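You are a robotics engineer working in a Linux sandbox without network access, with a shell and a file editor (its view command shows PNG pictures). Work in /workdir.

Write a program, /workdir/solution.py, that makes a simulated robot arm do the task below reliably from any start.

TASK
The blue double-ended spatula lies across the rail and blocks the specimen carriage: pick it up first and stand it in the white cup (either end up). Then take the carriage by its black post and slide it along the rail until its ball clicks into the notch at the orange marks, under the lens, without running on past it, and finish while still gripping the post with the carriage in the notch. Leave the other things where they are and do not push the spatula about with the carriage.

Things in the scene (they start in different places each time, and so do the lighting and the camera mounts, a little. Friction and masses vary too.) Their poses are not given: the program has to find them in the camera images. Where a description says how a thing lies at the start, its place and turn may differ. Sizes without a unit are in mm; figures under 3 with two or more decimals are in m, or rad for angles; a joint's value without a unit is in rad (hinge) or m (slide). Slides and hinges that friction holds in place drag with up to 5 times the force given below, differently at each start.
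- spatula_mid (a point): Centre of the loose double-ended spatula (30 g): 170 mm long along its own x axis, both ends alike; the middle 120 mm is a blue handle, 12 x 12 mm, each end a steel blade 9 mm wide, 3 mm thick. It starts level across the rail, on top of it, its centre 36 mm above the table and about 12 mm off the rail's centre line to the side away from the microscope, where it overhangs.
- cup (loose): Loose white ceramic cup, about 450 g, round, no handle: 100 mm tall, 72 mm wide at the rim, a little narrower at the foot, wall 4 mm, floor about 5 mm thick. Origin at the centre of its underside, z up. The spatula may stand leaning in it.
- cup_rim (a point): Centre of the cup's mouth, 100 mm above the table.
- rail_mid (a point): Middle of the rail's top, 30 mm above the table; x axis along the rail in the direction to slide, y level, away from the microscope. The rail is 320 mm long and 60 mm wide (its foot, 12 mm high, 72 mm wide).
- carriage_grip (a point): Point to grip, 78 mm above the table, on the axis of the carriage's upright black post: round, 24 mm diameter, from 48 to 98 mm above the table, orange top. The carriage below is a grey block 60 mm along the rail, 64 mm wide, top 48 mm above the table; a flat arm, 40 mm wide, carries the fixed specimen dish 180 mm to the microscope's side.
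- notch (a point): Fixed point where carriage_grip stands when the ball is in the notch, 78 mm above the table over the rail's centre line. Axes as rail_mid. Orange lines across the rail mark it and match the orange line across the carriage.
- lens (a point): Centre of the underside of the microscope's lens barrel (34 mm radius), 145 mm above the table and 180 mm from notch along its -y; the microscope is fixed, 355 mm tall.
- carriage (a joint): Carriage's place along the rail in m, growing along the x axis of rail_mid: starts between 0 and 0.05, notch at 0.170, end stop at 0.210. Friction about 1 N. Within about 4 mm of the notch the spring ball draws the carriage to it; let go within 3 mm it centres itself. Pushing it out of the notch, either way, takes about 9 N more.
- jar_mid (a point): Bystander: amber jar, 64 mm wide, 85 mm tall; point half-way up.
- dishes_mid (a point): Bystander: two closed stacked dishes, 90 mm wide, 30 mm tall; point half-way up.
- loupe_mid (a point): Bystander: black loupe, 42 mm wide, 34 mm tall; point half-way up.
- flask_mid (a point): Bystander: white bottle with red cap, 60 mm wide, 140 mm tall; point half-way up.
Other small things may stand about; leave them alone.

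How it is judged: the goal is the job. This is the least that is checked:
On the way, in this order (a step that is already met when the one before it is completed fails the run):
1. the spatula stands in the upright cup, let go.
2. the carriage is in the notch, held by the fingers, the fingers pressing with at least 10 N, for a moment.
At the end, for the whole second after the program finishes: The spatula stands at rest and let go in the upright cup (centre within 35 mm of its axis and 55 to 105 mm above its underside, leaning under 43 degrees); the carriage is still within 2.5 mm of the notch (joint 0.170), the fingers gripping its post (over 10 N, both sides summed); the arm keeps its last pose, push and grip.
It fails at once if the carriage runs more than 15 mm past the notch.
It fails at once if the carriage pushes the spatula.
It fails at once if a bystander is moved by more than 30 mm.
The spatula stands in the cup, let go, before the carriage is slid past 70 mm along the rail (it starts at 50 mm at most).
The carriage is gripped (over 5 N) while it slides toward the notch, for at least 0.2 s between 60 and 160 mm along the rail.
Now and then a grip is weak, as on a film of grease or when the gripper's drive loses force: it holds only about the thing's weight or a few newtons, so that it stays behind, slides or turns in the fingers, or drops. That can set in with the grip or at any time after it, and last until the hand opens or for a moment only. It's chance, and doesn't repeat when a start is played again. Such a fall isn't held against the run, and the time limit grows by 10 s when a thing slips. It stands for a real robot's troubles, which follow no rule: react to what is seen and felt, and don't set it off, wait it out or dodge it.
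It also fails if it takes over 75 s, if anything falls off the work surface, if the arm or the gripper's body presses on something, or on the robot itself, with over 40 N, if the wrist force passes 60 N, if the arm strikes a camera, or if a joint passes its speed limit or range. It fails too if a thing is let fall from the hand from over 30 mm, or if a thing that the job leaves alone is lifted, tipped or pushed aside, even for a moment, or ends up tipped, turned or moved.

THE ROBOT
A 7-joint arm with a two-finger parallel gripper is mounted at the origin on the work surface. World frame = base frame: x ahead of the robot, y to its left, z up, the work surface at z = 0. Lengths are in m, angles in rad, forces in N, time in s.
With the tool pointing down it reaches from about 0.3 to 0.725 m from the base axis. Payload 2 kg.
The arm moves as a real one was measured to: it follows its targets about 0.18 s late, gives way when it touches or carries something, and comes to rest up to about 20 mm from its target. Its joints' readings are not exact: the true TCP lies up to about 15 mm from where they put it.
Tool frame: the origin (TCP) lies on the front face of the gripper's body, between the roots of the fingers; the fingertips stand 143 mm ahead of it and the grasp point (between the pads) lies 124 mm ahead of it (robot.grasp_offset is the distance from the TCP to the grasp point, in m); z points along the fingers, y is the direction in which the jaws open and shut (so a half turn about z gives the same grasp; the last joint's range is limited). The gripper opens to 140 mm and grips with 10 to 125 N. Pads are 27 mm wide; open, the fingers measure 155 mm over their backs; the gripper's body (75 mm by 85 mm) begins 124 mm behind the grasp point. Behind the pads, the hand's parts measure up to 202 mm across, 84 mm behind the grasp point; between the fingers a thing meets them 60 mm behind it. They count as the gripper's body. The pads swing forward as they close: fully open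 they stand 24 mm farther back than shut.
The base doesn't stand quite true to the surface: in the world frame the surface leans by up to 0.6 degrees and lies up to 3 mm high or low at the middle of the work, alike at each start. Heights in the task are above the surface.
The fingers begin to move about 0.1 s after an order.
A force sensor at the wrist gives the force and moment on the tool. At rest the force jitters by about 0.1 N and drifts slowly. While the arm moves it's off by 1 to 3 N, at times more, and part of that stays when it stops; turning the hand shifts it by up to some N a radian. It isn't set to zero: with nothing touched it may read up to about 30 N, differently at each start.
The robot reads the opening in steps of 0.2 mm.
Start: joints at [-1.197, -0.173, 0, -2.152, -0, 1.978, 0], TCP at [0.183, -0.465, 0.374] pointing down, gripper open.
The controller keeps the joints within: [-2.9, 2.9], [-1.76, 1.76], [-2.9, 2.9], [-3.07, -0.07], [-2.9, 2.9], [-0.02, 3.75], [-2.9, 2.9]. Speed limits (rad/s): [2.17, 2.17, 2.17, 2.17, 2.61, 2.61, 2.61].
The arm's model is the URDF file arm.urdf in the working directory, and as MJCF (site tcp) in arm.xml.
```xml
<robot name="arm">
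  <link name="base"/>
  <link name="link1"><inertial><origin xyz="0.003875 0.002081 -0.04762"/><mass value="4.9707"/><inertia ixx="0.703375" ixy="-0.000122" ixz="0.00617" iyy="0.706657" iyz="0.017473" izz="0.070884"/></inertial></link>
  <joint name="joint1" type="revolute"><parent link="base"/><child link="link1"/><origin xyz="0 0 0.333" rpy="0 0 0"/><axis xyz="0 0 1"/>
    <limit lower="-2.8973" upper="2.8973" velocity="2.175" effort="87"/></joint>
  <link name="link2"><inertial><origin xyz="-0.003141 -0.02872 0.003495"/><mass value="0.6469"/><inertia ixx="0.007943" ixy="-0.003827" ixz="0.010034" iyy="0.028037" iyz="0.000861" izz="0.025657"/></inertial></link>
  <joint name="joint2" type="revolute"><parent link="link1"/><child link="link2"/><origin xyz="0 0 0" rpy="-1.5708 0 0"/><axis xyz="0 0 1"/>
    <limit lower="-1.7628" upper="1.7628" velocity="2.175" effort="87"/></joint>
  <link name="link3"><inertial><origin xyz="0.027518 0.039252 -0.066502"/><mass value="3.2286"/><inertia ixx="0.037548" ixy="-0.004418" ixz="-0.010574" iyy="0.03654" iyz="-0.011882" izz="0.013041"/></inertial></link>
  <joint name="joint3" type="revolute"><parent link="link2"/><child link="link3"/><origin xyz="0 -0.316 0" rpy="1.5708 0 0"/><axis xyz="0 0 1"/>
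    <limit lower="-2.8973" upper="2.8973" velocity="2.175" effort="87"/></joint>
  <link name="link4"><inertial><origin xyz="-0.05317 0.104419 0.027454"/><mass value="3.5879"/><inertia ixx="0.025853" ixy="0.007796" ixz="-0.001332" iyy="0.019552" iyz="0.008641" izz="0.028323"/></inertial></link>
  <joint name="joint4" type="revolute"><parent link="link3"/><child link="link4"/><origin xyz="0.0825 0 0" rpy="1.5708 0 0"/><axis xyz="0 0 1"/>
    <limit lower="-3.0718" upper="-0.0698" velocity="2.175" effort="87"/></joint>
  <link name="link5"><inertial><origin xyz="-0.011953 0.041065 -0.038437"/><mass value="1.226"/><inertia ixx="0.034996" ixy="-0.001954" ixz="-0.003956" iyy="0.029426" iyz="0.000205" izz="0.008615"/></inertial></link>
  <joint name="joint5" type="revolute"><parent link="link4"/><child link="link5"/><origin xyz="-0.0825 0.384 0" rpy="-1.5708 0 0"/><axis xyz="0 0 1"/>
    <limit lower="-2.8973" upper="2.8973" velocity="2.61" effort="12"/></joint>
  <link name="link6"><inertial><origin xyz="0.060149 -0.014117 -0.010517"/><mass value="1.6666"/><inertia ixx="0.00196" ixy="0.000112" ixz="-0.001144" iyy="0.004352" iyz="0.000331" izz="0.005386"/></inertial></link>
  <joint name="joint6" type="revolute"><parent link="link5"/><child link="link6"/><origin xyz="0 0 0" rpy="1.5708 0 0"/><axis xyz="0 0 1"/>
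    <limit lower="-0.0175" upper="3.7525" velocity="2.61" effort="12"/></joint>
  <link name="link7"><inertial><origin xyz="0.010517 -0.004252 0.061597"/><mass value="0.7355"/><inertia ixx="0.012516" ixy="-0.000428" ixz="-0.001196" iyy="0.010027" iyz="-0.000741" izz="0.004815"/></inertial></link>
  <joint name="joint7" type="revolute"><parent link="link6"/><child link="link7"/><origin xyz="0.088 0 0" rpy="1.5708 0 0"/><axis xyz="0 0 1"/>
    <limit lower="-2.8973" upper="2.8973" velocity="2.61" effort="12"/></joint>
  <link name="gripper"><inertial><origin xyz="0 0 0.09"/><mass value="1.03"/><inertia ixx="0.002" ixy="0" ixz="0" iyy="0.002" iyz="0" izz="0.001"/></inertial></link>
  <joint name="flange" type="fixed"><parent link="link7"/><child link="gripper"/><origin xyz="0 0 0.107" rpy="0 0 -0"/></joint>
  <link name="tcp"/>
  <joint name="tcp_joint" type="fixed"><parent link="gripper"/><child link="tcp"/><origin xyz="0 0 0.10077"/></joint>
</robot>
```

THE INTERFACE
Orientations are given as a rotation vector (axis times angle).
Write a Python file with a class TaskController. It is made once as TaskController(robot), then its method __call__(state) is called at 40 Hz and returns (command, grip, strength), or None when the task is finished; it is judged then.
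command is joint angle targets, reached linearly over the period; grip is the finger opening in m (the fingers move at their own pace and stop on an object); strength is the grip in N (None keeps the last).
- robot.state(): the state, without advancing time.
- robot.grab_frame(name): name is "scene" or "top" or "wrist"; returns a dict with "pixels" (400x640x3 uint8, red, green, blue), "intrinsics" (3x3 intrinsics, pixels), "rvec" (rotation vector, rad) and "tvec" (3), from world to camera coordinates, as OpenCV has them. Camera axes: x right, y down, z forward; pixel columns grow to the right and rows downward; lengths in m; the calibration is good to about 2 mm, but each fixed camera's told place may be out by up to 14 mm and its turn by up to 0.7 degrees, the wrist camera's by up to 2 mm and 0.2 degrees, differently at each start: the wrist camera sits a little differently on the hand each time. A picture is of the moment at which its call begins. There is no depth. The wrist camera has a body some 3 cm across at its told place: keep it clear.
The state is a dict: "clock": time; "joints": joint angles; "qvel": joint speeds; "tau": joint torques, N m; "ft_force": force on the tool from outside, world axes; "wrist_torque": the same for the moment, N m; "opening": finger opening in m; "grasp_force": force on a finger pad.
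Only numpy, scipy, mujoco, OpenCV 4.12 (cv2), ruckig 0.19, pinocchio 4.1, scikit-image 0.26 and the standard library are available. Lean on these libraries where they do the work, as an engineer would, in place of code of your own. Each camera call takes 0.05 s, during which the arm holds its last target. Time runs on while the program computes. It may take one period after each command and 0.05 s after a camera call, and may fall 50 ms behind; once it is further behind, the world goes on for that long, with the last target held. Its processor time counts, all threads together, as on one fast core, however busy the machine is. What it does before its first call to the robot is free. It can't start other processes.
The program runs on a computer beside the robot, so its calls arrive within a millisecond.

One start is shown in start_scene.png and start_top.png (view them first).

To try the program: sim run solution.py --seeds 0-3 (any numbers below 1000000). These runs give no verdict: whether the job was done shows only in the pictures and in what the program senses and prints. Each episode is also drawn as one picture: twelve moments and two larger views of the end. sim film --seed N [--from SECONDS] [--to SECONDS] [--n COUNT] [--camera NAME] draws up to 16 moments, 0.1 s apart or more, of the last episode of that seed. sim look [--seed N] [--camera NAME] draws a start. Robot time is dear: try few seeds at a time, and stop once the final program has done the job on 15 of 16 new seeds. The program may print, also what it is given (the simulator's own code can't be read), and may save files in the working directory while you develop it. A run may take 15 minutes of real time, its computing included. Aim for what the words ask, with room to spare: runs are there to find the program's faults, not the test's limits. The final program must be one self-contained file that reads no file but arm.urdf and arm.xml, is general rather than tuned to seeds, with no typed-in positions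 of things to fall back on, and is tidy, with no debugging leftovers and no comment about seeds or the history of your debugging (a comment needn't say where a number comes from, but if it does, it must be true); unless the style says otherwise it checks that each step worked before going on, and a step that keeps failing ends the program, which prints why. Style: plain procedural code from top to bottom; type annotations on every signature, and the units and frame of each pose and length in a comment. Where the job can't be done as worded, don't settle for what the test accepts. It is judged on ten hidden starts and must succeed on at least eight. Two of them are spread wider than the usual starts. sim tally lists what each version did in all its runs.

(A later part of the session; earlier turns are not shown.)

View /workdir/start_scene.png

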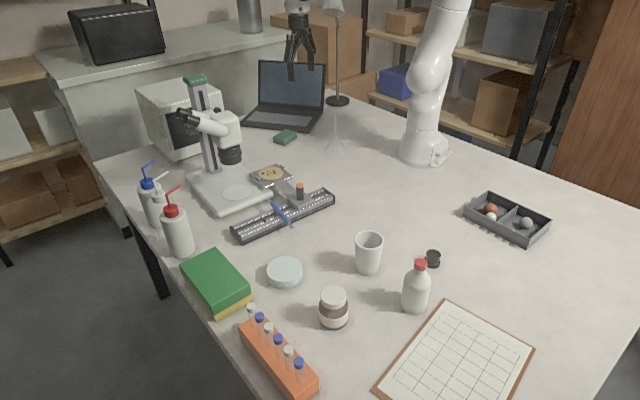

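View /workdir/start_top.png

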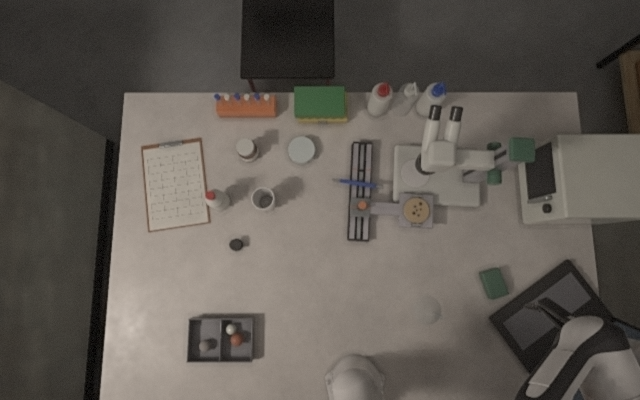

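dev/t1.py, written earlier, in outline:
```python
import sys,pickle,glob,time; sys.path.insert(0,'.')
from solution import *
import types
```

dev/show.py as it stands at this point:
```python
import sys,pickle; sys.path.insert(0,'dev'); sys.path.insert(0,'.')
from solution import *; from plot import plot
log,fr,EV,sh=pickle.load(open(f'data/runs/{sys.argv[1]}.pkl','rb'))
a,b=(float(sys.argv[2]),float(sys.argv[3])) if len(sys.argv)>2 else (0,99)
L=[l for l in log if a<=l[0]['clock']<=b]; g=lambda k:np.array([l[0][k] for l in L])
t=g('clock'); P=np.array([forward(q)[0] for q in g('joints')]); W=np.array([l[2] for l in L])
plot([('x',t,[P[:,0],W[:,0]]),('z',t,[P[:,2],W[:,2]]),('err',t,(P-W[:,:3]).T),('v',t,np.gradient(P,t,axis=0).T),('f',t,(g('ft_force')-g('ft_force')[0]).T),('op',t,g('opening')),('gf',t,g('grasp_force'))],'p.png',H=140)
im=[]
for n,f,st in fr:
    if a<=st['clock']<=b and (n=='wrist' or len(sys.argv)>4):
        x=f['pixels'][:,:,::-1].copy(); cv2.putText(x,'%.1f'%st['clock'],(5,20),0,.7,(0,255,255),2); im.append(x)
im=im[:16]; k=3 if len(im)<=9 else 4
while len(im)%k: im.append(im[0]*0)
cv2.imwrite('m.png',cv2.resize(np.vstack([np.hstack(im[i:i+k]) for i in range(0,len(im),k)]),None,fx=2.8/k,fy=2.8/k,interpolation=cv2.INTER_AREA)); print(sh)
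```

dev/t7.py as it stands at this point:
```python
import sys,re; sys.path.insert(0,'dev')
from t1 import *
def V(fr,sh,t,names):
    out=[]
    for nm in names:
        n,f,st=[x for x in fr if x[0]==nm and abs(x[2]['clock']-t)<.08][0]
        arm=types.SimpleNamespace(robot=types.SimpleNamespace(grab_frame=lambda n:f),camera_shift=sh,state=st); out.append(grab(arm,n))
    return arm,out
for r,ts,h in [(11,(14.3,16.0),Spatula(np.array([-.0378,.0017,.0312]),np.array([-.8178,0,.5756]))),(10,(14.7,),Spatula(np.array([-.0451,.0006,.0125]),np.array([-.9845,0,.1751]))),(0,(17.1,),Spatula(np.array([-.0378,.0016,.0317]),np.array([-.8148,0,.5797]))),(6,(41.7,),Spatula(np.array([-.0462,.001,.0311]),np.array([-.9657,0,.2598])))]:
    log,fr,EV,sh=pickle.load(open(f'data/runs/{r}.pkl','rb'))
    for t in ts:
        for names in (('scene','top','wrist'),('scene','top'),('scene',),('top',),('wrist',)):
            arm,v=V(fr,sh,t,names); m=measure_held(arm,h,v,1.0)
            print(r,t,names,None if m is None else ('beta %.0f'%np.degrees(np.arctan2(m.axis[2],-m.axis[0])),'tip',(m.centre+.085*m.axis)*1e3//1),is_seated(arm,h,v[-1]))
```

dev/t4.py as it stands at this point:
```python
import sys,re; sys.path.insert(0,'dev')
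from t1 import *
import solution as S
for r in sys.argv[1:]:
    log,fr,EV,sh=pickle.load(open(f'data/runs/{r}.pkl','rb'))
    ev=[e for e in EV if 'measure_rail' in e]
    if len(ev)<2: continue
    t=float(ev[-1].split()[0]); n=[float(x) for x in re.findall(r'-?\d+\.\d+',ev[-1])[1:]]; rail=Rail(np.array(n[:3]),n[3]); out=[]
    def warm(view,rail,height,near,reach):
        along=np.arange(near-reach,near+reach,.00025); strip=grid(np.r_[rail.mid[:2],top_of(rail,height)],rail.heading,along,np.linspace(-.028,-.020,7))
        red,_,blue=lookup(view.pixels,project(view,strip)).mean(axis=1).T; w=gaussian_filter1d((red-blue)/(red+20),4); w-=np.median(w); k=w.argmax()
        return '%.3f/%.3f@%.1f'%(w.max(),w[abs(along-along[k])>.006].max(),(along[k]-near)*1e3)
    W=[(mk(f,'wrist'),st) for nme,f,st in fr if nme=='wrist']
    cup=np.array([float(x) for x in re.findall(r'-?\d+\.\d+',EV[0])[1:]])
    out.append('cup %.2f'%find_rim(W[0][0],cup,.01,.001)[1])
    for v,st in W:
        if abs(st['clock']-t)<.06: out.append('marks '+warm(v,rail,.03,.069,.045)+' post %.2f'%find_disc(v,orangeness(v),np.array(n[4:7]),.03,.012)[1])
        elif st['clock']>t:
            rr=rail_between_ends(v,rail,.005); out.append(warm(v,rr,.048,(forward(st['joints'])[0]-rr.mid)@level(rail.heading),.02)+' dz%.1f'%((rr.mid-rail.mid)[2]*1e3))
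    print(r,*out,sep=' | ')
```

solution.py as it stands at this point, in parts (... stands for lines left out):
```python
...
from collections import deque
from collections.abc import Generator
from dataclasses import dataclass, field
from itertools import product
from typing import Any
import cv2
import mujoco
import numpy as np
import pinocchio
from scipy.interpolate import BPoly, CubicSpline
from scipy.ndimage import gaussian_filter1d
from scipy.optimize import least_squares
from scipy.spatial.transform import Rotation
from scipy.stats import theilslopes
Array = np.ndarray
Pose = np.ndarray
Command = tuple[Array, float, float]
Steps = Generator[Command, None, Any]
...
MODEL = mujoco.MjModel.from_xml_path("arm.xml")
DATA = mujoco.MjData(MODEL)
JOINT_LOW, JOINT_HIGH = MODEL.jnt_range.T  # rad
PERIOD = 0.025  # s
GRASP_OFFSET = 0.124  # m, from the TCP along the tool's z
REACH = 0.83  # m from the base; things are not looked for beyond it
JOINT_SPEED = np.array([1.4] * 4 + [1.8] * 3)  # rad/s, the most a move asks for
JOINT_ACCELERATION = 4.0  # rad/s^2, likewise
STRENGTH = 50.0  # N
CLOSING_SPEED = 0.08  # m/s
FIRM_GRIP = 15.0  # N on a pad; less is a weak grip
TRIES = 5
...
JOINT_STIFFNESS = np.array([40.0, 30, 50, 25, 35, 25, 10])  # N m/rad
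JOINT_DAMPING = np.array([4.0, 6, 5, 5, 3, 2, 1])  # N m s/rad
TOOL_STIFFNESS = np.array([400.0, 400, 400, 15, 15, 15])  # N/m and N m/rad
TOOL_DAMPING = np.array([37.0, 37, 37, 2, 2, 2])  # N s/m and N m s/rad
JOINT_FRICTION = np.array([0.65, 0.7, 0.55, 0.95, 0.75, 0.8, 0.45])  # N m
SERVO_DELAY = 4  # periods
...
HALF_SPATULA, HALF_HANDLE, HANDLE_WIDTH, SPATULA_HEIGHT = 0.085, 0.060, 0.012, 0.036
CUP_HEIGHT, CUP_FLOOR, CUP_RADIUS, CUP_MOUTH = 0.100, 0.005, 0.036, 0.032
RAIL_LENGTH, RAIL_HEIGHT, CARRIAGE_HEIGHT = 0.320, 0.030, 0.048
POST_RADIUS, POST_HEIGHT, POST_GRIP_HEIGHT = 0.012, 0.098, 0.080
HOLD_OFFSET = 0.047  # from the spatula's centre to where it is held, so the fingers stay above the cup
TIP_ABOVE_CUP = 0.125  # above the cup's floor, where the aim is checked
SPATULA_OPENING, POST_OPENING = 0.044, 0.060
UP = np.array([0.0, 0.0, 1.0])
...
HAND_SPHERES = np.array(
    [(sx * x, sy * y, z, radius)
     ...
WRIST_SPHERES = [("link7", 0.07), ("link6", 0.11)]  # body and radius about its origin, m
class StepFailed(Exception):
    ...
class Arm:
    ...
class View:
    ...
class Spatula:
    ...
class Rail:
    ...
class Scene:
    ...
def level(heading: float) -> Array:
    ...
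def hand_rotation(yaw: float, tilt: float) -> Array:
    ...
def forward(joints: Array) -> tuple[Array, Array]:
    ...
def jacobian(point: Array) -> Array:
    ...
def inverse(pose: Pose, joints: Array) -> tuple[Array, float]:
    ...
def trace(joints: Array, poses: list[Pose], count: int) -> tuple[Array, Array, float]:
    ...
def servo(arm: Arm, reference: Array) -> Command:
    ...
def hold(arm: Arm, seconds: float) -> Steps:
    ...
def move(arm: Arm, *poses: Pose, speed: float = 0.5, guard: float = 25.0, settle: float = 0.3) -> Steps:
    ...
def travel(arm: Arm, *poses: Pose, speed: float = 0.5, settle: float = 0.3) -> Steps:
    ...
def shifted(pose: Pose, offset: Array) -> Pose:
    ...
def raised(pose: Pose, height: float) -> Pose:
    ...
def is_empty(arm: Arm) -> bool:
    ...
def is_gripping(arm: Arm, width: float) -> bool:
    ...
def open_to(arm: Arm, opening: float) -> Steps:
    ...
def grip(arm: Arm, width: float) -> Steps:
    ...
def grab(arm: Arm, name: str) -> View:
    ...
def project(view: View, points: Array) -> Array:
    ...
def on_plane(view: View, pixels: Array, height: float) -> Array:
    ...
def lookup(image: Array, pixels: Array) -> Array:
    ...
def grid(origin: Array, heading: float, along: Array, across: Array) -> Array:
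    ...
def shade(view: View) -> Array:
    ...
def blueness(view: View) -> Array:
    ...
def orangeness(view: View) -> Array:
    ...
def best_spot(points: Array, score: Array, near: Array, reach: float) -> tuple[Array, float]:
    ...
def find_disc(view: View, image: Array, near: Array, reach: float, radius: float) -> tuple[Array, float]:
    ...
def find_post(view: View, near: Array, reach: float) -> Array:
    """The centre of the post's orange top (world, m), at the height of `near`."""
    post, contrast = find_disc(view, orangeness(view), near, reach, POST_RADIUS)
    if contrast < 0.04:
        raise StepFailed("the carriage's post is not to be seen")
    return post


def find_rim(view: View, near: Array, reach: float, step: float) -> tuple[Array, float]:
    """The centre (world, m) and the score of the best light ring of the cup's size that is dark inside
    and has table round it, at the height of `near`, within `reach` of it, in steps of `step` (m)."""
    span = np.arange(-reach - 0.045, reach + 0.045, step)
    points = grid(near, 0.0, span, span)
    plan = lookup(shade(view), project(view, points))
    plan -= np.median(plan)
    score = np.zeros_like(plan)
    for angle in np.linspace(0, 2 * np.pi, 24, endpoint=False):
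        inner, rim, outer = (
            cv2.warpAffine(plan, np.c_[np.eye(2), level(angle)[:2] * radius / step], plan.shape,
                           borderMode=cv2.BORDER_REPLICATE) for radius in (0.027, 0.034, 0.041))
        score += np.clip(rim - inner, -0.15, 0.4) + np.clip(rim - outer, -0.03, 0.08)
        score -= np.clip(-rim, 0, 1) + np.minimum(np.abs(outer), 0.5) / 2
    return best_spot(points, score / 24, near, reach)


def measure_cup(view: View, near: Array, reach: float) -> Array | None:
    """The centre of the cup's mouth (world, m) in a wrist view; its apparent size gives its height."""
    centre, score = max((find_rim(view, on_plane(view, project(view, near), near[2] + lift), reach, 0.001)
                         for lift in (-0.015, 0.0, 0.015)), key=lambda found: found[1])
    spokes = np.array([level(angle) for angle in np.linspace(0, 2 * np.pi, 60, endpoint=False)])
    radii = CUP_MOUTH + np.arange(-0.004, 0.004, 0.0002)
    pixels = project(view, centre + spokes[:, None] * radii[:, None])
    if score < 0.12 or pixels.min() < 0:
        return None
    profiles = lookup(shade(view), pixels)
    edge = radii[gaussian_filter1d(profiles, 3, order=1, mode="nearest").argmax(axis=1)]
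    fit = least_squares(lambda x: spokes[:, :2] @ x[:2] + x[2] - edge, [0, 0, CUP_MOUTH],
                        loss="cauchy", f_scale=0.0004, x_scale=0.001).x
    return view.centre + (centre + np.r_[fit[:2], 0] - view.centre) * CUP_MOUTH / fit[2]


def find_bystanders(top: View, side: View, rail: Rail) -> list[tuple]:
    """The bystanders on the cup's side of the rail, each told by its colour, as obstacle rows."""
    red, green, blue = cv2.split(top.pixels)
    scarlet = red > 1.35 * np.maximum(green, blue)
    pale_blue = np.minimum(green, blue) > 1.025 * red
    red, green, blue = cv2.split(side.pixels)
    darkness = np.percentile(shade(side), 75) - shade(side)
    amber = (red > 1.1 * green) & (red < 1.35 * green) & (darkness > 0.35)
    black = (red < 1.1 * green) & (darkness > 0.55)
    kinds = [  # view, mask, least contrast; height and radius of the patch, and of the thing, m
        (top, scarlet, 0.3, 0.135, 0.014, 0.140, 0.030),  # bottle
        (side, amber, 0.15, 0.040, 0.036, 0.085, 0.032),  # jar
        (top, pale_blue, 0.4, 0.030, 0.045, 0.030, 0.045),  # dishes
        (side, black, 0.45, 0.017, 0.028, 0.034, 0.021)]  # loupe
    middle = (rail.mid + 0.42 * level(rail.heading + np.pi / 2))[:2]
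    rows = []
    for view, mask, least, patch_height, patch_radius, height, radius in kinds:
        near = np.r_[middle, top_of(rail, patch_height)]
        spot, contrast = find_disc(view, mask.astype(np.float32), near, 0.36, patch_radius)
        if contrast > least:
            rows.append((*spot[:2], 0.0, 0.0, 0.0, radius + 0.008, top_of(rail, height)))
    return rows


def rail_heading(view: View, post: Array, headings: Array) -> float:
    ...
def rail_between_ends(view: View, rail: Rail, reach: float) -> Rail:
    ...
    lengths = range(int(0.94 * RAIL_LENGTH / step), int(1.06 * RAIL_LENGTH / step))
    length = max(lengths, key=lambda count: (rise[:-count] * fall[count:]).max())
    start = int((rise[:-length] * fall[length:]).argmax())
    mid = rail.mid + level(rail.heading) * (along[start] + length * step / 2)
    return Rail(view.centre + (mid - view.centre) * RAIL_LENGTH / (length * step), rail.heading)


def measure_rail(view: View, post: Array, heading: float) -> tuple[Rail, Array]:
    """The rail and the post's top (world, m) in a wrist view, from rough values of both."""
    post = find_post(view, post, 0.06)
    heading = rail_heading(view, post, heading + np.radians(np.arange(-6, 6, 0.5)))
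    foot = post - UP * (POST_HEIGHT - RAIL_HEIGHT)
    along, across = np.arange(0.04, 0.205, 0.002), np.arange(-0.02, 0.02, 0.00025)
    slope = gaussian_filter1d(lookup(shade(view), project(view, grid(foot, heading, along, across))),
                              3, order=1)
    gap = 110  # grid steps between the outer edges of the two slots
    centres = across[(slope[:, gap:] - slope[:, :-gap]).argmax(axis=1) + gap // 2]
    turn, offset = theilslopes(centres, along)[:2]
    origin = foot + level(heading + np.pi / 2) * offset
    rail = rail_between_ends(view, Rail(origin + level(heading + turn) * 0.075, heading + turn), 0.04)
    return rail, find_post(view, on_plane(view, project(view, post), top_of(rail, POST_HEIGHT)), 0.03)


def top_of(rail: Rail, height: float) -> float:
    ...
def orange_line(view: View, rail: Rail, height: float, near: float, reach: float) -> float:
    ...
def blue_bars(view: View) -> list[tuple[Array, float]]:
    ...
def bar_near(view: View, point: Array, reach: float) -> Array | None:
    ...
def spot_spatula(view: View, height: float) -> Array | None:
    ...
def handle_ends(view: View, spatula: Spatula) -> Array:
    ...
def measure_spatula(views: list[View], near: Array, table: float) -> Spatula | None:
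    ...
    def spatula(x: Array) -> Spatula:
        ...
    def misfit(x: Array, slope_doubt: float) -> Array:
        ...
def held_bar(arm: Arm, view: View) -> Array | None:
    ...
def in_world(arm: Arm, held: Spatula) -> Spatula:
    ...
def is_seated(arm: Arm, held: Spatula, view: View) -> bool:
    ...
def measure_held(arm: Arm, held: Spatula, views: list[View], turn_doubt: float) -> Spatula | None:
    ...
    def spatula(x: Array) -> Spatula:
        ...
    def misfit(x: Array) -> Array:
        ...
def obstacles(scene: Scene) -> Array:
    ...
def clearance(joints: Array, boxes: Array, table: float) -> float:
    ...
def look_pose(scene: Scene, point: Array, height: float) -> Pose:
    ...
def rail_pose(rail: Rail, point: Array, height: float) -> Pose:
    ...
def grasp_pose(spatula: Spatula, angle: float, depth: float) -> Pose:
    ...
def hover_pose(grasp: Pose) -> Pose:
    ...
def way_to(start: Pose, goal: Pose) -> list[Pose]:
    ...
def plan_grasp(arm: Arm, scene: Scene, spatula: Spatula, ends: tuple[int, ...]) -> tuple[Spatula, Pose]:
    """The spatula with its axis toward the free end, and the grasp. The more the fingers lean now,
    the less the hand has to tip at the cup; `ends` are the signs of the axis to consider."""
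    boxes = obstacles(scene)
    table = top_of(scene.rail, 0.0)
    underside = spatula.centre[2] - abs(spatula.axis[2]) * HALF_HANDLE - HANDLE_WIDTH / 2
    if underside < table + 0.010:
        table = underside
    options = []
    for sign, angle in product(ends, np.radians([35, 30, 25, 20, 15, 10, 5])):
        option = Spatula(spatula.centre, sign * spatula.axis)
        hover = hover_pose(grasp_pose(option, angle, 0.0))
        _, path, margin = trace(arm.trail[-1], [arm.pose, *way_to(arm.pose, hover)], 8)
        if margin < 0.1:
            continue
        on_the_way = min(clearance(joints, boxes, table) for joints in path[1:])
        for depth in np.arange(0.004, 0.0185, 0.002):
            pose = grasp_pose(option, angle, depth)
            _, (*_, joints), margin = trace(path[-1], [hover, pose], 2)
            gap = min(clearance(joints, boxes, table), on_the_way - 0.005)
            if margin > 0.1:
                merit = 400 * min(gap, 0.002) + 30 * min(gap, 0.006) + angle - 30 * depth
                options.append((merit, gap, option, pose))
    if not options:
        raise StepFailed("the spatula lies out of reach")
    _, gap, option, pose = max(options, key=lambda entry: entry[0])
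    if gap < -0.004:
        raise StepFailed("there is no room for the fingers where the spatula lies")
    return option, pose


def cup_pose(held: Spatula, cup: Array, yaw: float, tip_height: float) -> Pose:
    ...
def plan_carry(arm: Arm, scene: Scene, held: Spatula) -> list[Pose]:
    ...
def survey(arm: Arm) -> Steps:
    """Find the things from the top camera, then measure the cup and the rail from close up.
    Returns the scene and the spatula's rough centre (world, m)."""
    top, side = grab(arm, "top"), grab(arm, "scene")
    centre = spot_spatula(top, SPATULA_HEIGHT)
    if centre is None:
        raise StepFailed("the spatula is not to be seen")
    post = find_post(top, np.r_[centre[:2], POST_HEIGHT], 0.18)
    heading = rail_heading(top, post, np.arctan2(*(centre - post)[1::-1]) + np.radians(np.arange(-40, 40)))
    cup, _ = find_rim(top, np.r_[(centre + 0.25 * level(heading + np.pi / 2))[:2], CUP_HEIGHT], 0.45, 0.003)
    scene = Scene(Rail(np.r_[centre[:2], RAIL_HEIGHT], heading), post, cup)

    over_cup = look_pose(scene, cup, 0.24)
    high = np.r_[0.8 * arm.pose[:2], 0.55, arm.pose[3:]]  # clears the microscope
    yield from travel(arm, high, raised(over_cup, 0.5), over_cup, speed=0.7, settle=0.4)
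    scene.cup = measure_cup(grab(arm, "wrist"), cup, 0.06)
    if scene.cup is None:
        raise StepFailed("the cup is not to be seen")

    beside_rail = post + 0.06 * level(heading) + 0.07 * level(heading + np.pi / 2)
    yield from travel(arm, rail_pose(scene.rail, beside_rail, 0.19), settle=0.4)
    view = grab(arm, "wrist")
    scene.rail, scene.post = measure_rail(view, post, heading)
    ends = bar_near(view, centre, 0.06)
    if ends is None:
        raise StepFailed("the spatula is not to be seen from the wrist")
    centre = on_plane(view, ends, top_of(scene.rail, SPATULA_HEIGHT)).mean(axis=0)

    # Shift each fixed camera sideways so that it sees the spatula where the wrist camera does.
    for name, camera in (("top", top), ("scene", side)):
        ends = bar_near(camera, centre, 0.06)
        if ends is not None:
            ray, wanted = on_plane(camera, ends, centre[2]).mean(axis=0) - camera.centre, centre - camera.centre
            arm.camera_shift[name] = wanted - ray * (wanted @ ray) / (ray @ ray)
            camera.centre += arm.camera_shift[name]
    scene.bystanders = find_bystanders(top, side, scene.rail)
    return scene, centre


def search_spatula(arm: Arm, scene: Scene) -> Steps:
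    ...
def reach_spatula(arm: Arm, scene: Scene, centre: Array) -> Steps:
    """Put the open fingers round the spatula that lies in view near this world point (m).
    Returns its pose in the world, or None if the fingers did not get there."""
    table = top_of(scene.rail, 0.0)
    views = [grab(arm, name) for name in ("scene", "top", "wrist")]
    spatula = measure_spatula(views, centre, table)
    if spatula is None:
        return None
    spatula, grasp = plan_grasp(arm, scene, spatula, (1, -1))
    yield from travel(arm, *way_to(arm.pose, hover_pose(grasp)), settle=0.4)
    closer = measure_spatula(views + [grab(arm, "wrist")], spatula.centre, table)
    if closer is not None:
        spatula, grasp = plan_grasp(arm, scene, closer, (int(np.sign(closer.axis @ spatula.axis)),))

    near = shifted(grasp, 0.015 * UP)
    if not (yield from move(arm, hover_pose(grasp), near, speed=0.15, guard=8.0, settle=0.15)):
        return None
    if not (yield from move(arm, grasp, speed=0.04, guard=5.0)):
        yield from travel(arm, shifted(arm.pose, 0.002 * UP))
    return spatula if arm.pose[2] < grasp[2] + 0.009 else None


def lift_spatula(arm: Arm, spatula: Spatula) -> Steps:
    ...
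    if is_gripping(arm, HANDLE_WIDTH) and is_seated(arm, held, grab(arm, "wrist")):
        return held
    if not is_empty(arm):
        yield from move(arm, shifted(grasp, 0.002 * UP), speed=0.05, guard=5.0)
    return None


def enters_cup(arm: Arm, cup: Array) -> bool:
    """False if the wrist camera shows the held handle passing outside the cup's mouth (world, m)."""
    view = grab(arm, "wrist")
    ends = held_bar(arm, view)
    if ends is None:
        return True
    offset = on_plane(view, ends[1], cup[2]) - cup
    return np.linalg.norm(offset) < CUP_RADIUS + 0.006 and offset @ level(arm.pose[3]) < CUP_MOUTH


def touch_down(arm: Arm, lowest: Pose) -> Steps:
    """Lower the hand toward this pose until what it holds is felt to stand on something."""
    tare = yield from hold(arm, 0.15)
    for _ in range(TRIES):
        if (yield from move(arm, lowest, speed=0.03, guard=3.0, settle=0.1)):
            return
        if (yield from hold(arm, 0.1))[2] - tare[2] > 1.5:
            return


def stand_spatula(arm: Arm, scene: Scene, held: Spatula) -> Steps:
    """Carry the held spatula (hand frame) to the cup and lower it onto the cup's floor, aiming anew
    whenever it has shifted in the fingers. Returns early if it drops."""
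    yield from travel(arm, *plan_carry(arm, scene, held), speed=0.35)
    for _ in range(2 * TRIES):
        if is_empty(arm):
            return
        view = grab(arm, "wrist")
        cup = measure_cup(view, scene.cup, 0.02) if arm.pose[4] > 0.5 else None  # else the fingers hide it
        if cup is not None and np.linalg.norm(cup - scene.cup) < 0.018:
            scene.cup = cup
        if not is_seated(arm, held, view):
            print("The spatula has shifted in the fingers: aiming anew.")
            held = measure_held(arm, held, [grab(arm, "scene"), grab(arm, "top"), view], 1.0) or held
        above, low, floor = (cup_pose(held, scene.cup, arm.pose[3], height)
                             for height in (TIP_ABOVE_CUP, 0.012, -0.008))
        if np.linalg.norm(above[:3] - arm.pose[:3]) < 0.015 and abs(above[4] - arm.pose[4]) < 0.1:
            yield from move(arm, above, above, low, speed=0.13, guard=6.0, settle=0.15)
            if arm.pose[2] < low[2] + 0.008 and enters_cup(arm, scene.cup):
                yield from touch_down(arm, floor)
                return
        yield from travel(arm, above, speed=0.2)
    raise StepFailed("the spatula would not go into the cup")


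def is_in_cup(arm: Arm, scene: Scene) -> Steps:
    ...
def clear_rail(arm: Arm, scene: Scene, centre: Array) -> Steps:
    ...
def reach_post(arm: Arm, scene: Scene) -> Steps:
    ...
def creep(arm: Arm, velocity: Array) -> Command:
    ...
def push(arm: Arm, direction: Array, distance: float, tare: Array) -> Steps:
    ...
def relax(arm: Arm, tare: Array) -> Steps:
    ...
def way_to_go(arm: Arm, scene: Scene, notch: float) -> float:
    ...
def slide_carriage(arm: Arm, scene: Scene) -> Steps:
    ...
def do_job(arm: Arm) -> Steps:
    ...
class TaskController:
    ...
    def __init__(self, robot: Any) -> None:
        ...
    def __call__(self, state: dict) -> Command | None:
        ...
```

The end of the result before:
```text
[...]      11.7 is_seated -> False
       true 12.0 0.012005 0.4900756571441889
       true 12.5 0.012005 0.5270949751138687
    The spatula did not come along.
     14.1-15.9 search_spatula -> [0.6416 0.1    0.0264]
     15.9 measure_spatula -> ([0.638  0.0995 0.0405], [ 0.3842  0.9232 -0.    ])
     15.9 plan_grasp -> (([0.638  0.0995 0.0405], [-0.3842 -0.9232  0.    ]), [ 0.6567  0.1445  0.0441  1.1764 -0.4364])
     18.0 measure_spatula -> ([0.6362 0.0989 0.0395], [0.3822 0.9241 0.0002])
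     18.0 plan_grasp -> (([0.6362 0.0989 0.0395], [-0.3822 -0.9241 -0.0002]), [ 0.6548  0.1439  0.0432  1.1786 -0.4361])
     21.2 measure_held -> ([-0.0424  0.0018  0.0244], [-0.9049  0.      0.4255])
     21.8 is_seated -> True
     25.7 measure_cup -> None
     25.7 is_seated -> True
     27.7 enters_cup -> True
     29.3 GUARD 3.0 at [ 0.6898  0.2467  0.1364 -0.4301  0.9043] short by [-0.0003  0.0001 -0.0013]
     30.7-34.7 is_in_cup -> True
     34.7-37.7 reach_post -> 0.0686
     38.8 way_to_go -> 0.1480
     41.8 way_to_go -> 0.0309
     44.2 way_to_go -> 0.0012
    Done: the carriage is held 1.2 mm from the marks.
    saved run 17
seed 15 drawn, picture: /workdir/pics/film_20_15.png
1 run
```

```bash
cd /workdir; cat > dev/t8.py <<'E'
import sys,re; sys.path.insert(0,'dev')
from t1 import *
ims=[]
for r in range(len(glob.glob('data/runs/*'))):
    log,fr,EV,sh=pickle.load(open(f'data/runs/{r}.pkl','rb'))
    f=[x for x in fr if x[0]=='wrist'][0][1]; v=mk(f,'wrist'); cup=np.array([float(x) for x in re.findall(r'-?\d+\.\d+',EV[0])[1:]]); u=project(v,cup)
    im=cv2.resize(cv2.getRectSubPix(f['pixels'][:,:,::-1].copy(),(90,90),(float(u[0]),float(u[1]))),None,fx=3,fy=3,interpolation=cv2.INTER_CUBIC); cv2.putText(im,'%d z%.3f'%(r,cup[2]),(5,20),0,.6,(0,255,255),1); ims.append(im)
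cv2.imwrite('p.png',np.vstack([np.hstack(ims[i:i+6]) for i in range(0,18,6)]))
E
python dev/t8.py; python dev/show.py 16 18 38
```

View /workdir/m.png

```bash
cd /workdir; python dev/t8.py
```

View /workdir/p.png

```text
{'top': array([-2.33683868e-03, -1.30562295e-02, -2.36339410e-05]), 'scene': array([ 0.01285431, -0.0124277 ,  0.00289669])}
```

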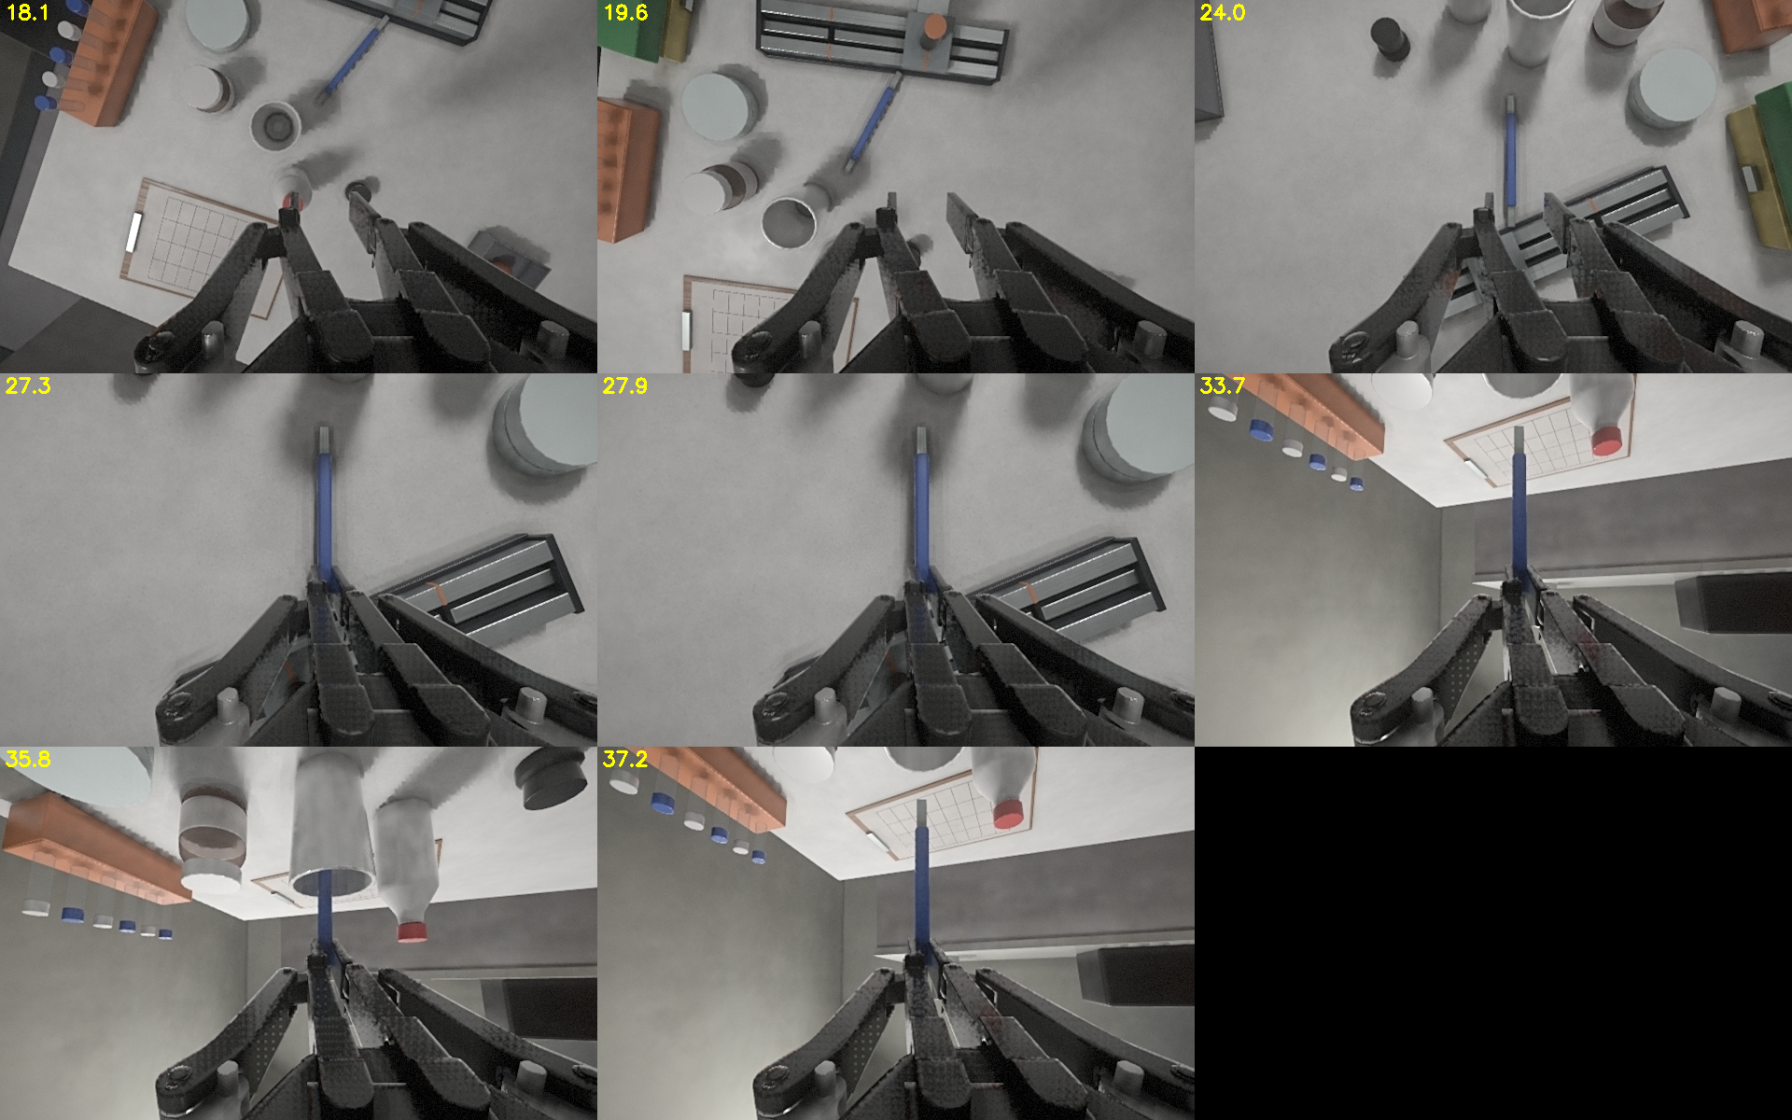

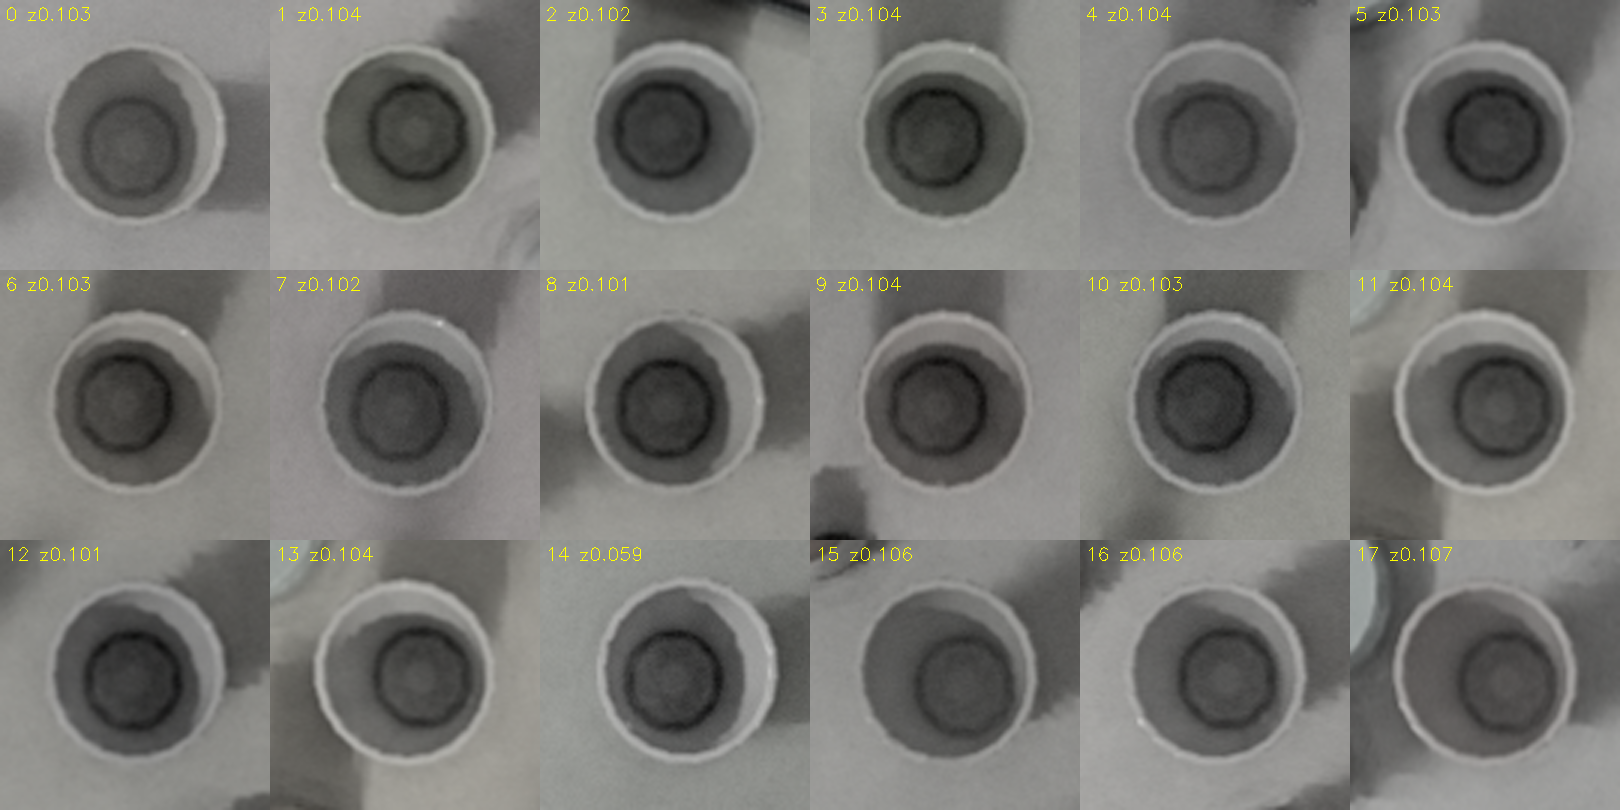

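```bash
cd /workdir; python - <<'E'
s=open('solution.py').read()
def rep(a,b):
    global s
    assert s.count(a)==1,(s.count(a),a); s=s.replace(a,b)
def between(a,b,new):
    global s
    i=s.index(a); j=s.index(b,i) if b else len(s); s=s[:i]+new+s[j:]
between('def find_rim','def find_bystanders','''def find_cup(view: View, near: Array, reach: float) -> tuple[Array, float]:
    """The rough centre (world, m) and the score of the best light ring of the cup's size that is dark
    inside and has table round it, at the height of `near` and within `reach` (m) of it."""
    step = 0.003
    span = np.arange(-reach - 0.045, reach + 0.045, step)
    points = grid(near, 0.0, span, span)
    plan = lookup(shade(view), project(view, points))
    plan -= np.median(plan)
    score = np.zeros_like(plan)
    for angle in np.linspace(0, 2 * np.pi, 24, endpoint=False):
        inner, rim, outer = (
            cv2.warpAffine(plan, np.c_[np.eye(2), level(angle)[:2] * radius / step], plan.shape,
                           borderMode=cv2.BORDER_REPLICATE) for radius in (0.027, 0.034, 0.041))
        score += np.clip(rim - inner, -0.15, 0.4) + np.clip(rim - outer, -0.03, 0.08)
        score -= np.clip(-rim, 0, 1) + np.minimum(np.abs(outer), 0.5) / 2
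    return best_spot(points, score / 24, near, reach)


def measure_cup(view: View, near: Array) -> Array | None:
    """The centre of the cup's mouth (world, m) in a wrist view, within about 12 mm of `near`. It fits
    the rim as a thin bright ring, which shadows do not mimic; its apparent size gives its height."""
    spokes = np.array([level(angle) for angle in np.linspace(0, 2 * np.pi, 48, endpoint=False)])
    radii = np.arange(0.010, 0.060, 0.0002)
    image, centre, radius = shade(view), near, (CUP_MOUTH + CUP_RADIUS) / 2
    for slack, growth in ((0.012, 0.002), (0.003, 0.001), (0.001, 0.0005)):  # search ranges, m
        pixels = project(view, centre + spokes[:, None] * radii[:, None])
        profiles = gaussian_filter1d(lookup(image, pixels), 3)
        ridge = sum(np.tanh((profiles - np.roll(profiles, gap, axis=1)) / 0.1) for gap in (-19, 19)) / 2
        moves = np.linspace(-slack, slack, 17)
        rings = np.array(list(product(moves, moves, radius + np.linspace(-growth, growth, 11))))
        columns = np.rint((rings[:, :2] @ spokes[:, :2].T + rings[:, 2:] - radii[0]) / 0.0002).astype(int)
        scores = ridge[np.arange(len(spokes)), columns].mean(axis=1)
        *offset, radius = rings[scores.argmax()]
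        centre = centre + (*offset, 0.0)
    if scores.max() < 0.35 or project(view, centre + spokes * CUP_RADIUS).min() < 0:
        return None
    return view.centre + (centre - view.centre) * (CUP_MOUTH + CUP_RADIUS) / 2 / radius


''')
rep("cup, _ = find_rim(top, np.r_[(centre + 0.25 * level(heading + np.pi / 2))[:2], CUP_HEIGHT], 0.45, 0.003)","cup, _ = find_cup(top, np.r_[(centre + 0.25 * level(heading + np.pi / 2))[:2], CUP_HEIGHT], 0.45)")
rep('''    scene.cup = measure_cup(grab(arm, "wrist"), cup, 0.06)
''','''    cup_view = grab(arm, "wrist")
    scene.cup = measure_cup(cup_view, find_cup(cup_view, cup, 0.06)[0])
''')
rep('''    ends = bar_near(view, centre, 0.06)
    if ends is None:
        raise StepFailed("the spatula is not to be seen from''','''    rim = top_of(scene.rail, CUP_HEIGHT)
    scene.cup = on_plane(cup_view, project(cup_view, scene.cup), np.clip(scene.cup[2], rim - 0.007, rim + 0.003))
    ends = bar_near(view, centre, 0.06)
    if ends is None:
        raise StepFailed("the spatula is not to be seen from''')
rep("measure_cup(view, scene.cup, 0.02) if","measure_cup(view, scene.cup) if")
between('def enters_cup','def touch_down','''def enters_cup(arm: Arm, held: Spatula, cup: Array) -> bool:
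    """False if the wrist camera shows the lowered handle passing before or behind the cup, whose mouth
    is at this world point (m). Inside the cup it shows down to the near rim, or to its own end."""
    view = grab(arm, "wrist")
    ends = held_bar(arm, view)
    near_rim = project(view, cup - CUP_MOUTH * level(arm.pose[3]))
    expected_row = max(near_rim[1], handle_ends(view, in_world(arm, held))[1, 1])
    return ends is None or abs(ends[1, 1] - expected_row) < 20


''')
rep("enters_cup(arm, scene.cup)","enters_cup(arm, held, scene.cup)")
rep("np.arange(0.004, 0.0185, 0.002)","np.arange(0.004, 0.0195, 0.0015)")
rep("                merit = 400 * min(gap, 0.002) + 30 * min(gap, 0.006) + angle - 30 * depth\n","                room = 400 * min(gap, 0.001) + 30 * min(gap, 0.006)\n                merit = room + angle - 15 * depth - 0.05 * abs(pose[3] - arm.pose[3])\n")
rep('''    if not (yield from move(arm, grasp, speed=0.04, guard=5.0)):
''','''    sink = 0.003 if spatula.centre[2] < table + 0.015 else 0.0  # on the table, feel for it with the fingertips
    if not (yield from move(arm, shifted(grasp, -sink * UP), speed=0.04, guard=5.0)):
''')
open('solution.py','w').write(s)
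E
sed -i 's/find_rim(\(.*\),\.003)/find_cup(\1)/' dev/t3.py
cat > dev/t9.py <<'E'
import sys,re; sys.path.insert(0,'dev')
from t1 import *
import solution as S
src=open('solution.py').read(); exec(src[src.index('def measure_cup'):src.index('def find_bystanders')].replace("    if scores.max() <","    SC.append(scores.max())\n    if scores.max() <")); SC=[]
nums=lambda e:np.array([float(x) for x in re.findall(r'-?\d+\.\d*',e.split('->')[1])])
for r in range(len(glob.glob('data/runs/*'))):
    log,fr,EV,sh=pickle.load(open(f'data/runs/{r}.pkl','rb')); W=[x for x in fr if x[0]=='wrist']
    at=lambda e:min(W,key=lambda x:abs(x[2]['clock']-float(e.split()[0])))
    v=mk(W[0][1],'wrist'); old=nums(EV[0]); t=time.time(); rough,sc=find_cup(v,np.r_[old[:2]+.02,.1],.06); cup=measure_cup(v,rough); t=time.time()-t
    rz=nums([e for e in EV if 'measure_rail' in e][0])[2]+.07
    out='%2d rough %.2f off %.0f ring %.2f dz %.1f vs old %s false %.2f %.2fs'%(r,sc,np.linalg.norm((rough-cup)[:2])*1e3,SC[-1],(cup[2]-rz)*1e3,((cup-old)*1e3).round(),(measure_cup(v,rough+[0,-.07,0]),SC[-1])[1],t); held=None; n=0
    for e in EV[1:]:
        if 'measure_held -> (' in e: x=nums(e); held=Spatula(x[:3],x[3:])
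        if 'measure_cup' in e and n<2:
            n+=1; c=measure_cup(mk(at(e)[1],'wrist'),cup); out+=' | %.2f %s'%(SC[-1],None if c is None else ((c-cup)*1e3).round()); cup2=cup if c is None else c
        if 'enters_cup' in e and n<3:
            _,f,st=at(e); v2=mk(f,'wrist'); R=forward(st['joints'])[1]; yaw=np.arctan2(R[1,1],R[0,1])+np.pi/2
            arm=types.SimpleNamespace(state=st); ends=held_bar(arm,v2); n+=1
            out+=' | enter %s'%(None if ends is None else round(ends[1,1]-max(project(v2,cup2-.032*level(yaw))[1],handle_ends(v2,in_world(arm,held))[1,1])))
    print(out)
E
python dev/t9.py
```

```text
 0 rough 0.27 off 2 ring 0.78 dz -5.2 vs old [ 1.  0. -1.] false 0.08 0.03s | 0.88 [-2. -4. -3.] | 0.89 [-3. -4. -5.]
 1 rough 0.28 off 2 ring 0.79 dz -1.3 vs old [0. 1. 0.] false 0.11 0.02s | 0.77 [-3. -4. -2.] | enter 1
 2 rough 0.34 off 2 ring 0.76 dz -4.9 vs old [-0.  1. -1.] false 0.22 0.02s | 0.66 None | enter -5
 3 rough 0.30 off 1 ring 0.74 dz -1.3 vs old [-0.  1.  0.] false 0.13 0.04s | 0.48 None | enter -4
 4 rough 0.21 off 2 ring 0.82 dz -2.1 vs old [-0.  1. -0.] false 0.20 0.03s | 0.41 None | enter -7
 5 rough 0.32 off 2 ring 0.88 dz -2.0 vs old [ 0.  1. -0.] false 0.15 0.03s | 0.57 None | enter -3
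 6 rough 0.32 off 2 ring 0.84 dz -4.9 vs old [-0.  1. -1.] false 0.11 0.02s | 0.40 None | enter -4
 7 rough 0.27 off 2 ring 0.78 dz -3.5 vs old [-0.  1. -1.] false 0.11 0.03s | 0.75 [-3. -3. -1.] | enter 0
 8 rough 0.20 off 2 ring 0.78 dz -4.1 vs old [0. 1. 0.] false 0.06 0.03s | 0.72 [-2. -4.  2.] | enter -1
 9 rough 0.32 off 2 ring 0.79 dz -4.2 vs old [-0.  1. -1.] false 0.09 0.04s | 0.80 [-1. -7. -3.] | enter None | enter 0
10 rough 0.32 off 2 ring 0.86 dz -4.7 vs old [-0.  1. -1.] false 0.23 0.03s | 0.43 None | 0.72 [-2. -4. -2.] | enter 1
11 rough 0.28 off 2 ring 0.94 dz -1.8 vs old [ 0.  1. -1.] false 0.11 0.03s | 0.87 [-4. -3. -4.] | 0.59 [-0. -2. -7.]
12 rough 0.31 off 2 ring 0.81 dz -3.2 vs old [0. 1. 0.] false 0.14 0.02s | 0.64 [-1. -4.  1.] | enter -1
13 rough 0.28 off 2 ring 0.94 dz -1.8 vs old [ 0.  1. -1.] false 0.11 0.02s | 0.88 [-3. -4. -3.] | enter None
14 rough 0.34 off 3 ring 0.92 dz -6.1 vs old [-3.  0. 43.] false 0.12 0.03s | 0.59 None | 0.66 [1. 4. 0.]
15 rough 0.26 off 3 ring 0.74 dz 1.5 vs old [-0.  1.  2.] false 0.08 0.02s | 0.53 None | enter -9
16 rough 0.28 off 2 ring 0.76 dz 0.1 vs old [0. 0. 0.] false 0.11 0.04s | 0.42 None | enter -9 | enter -9
17 rough 0.17 off 2 ring 0.84 dz 0.5 vs old [0. 0. 0.] false 0.12 0.04s | 0.51 None | enter -10
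```

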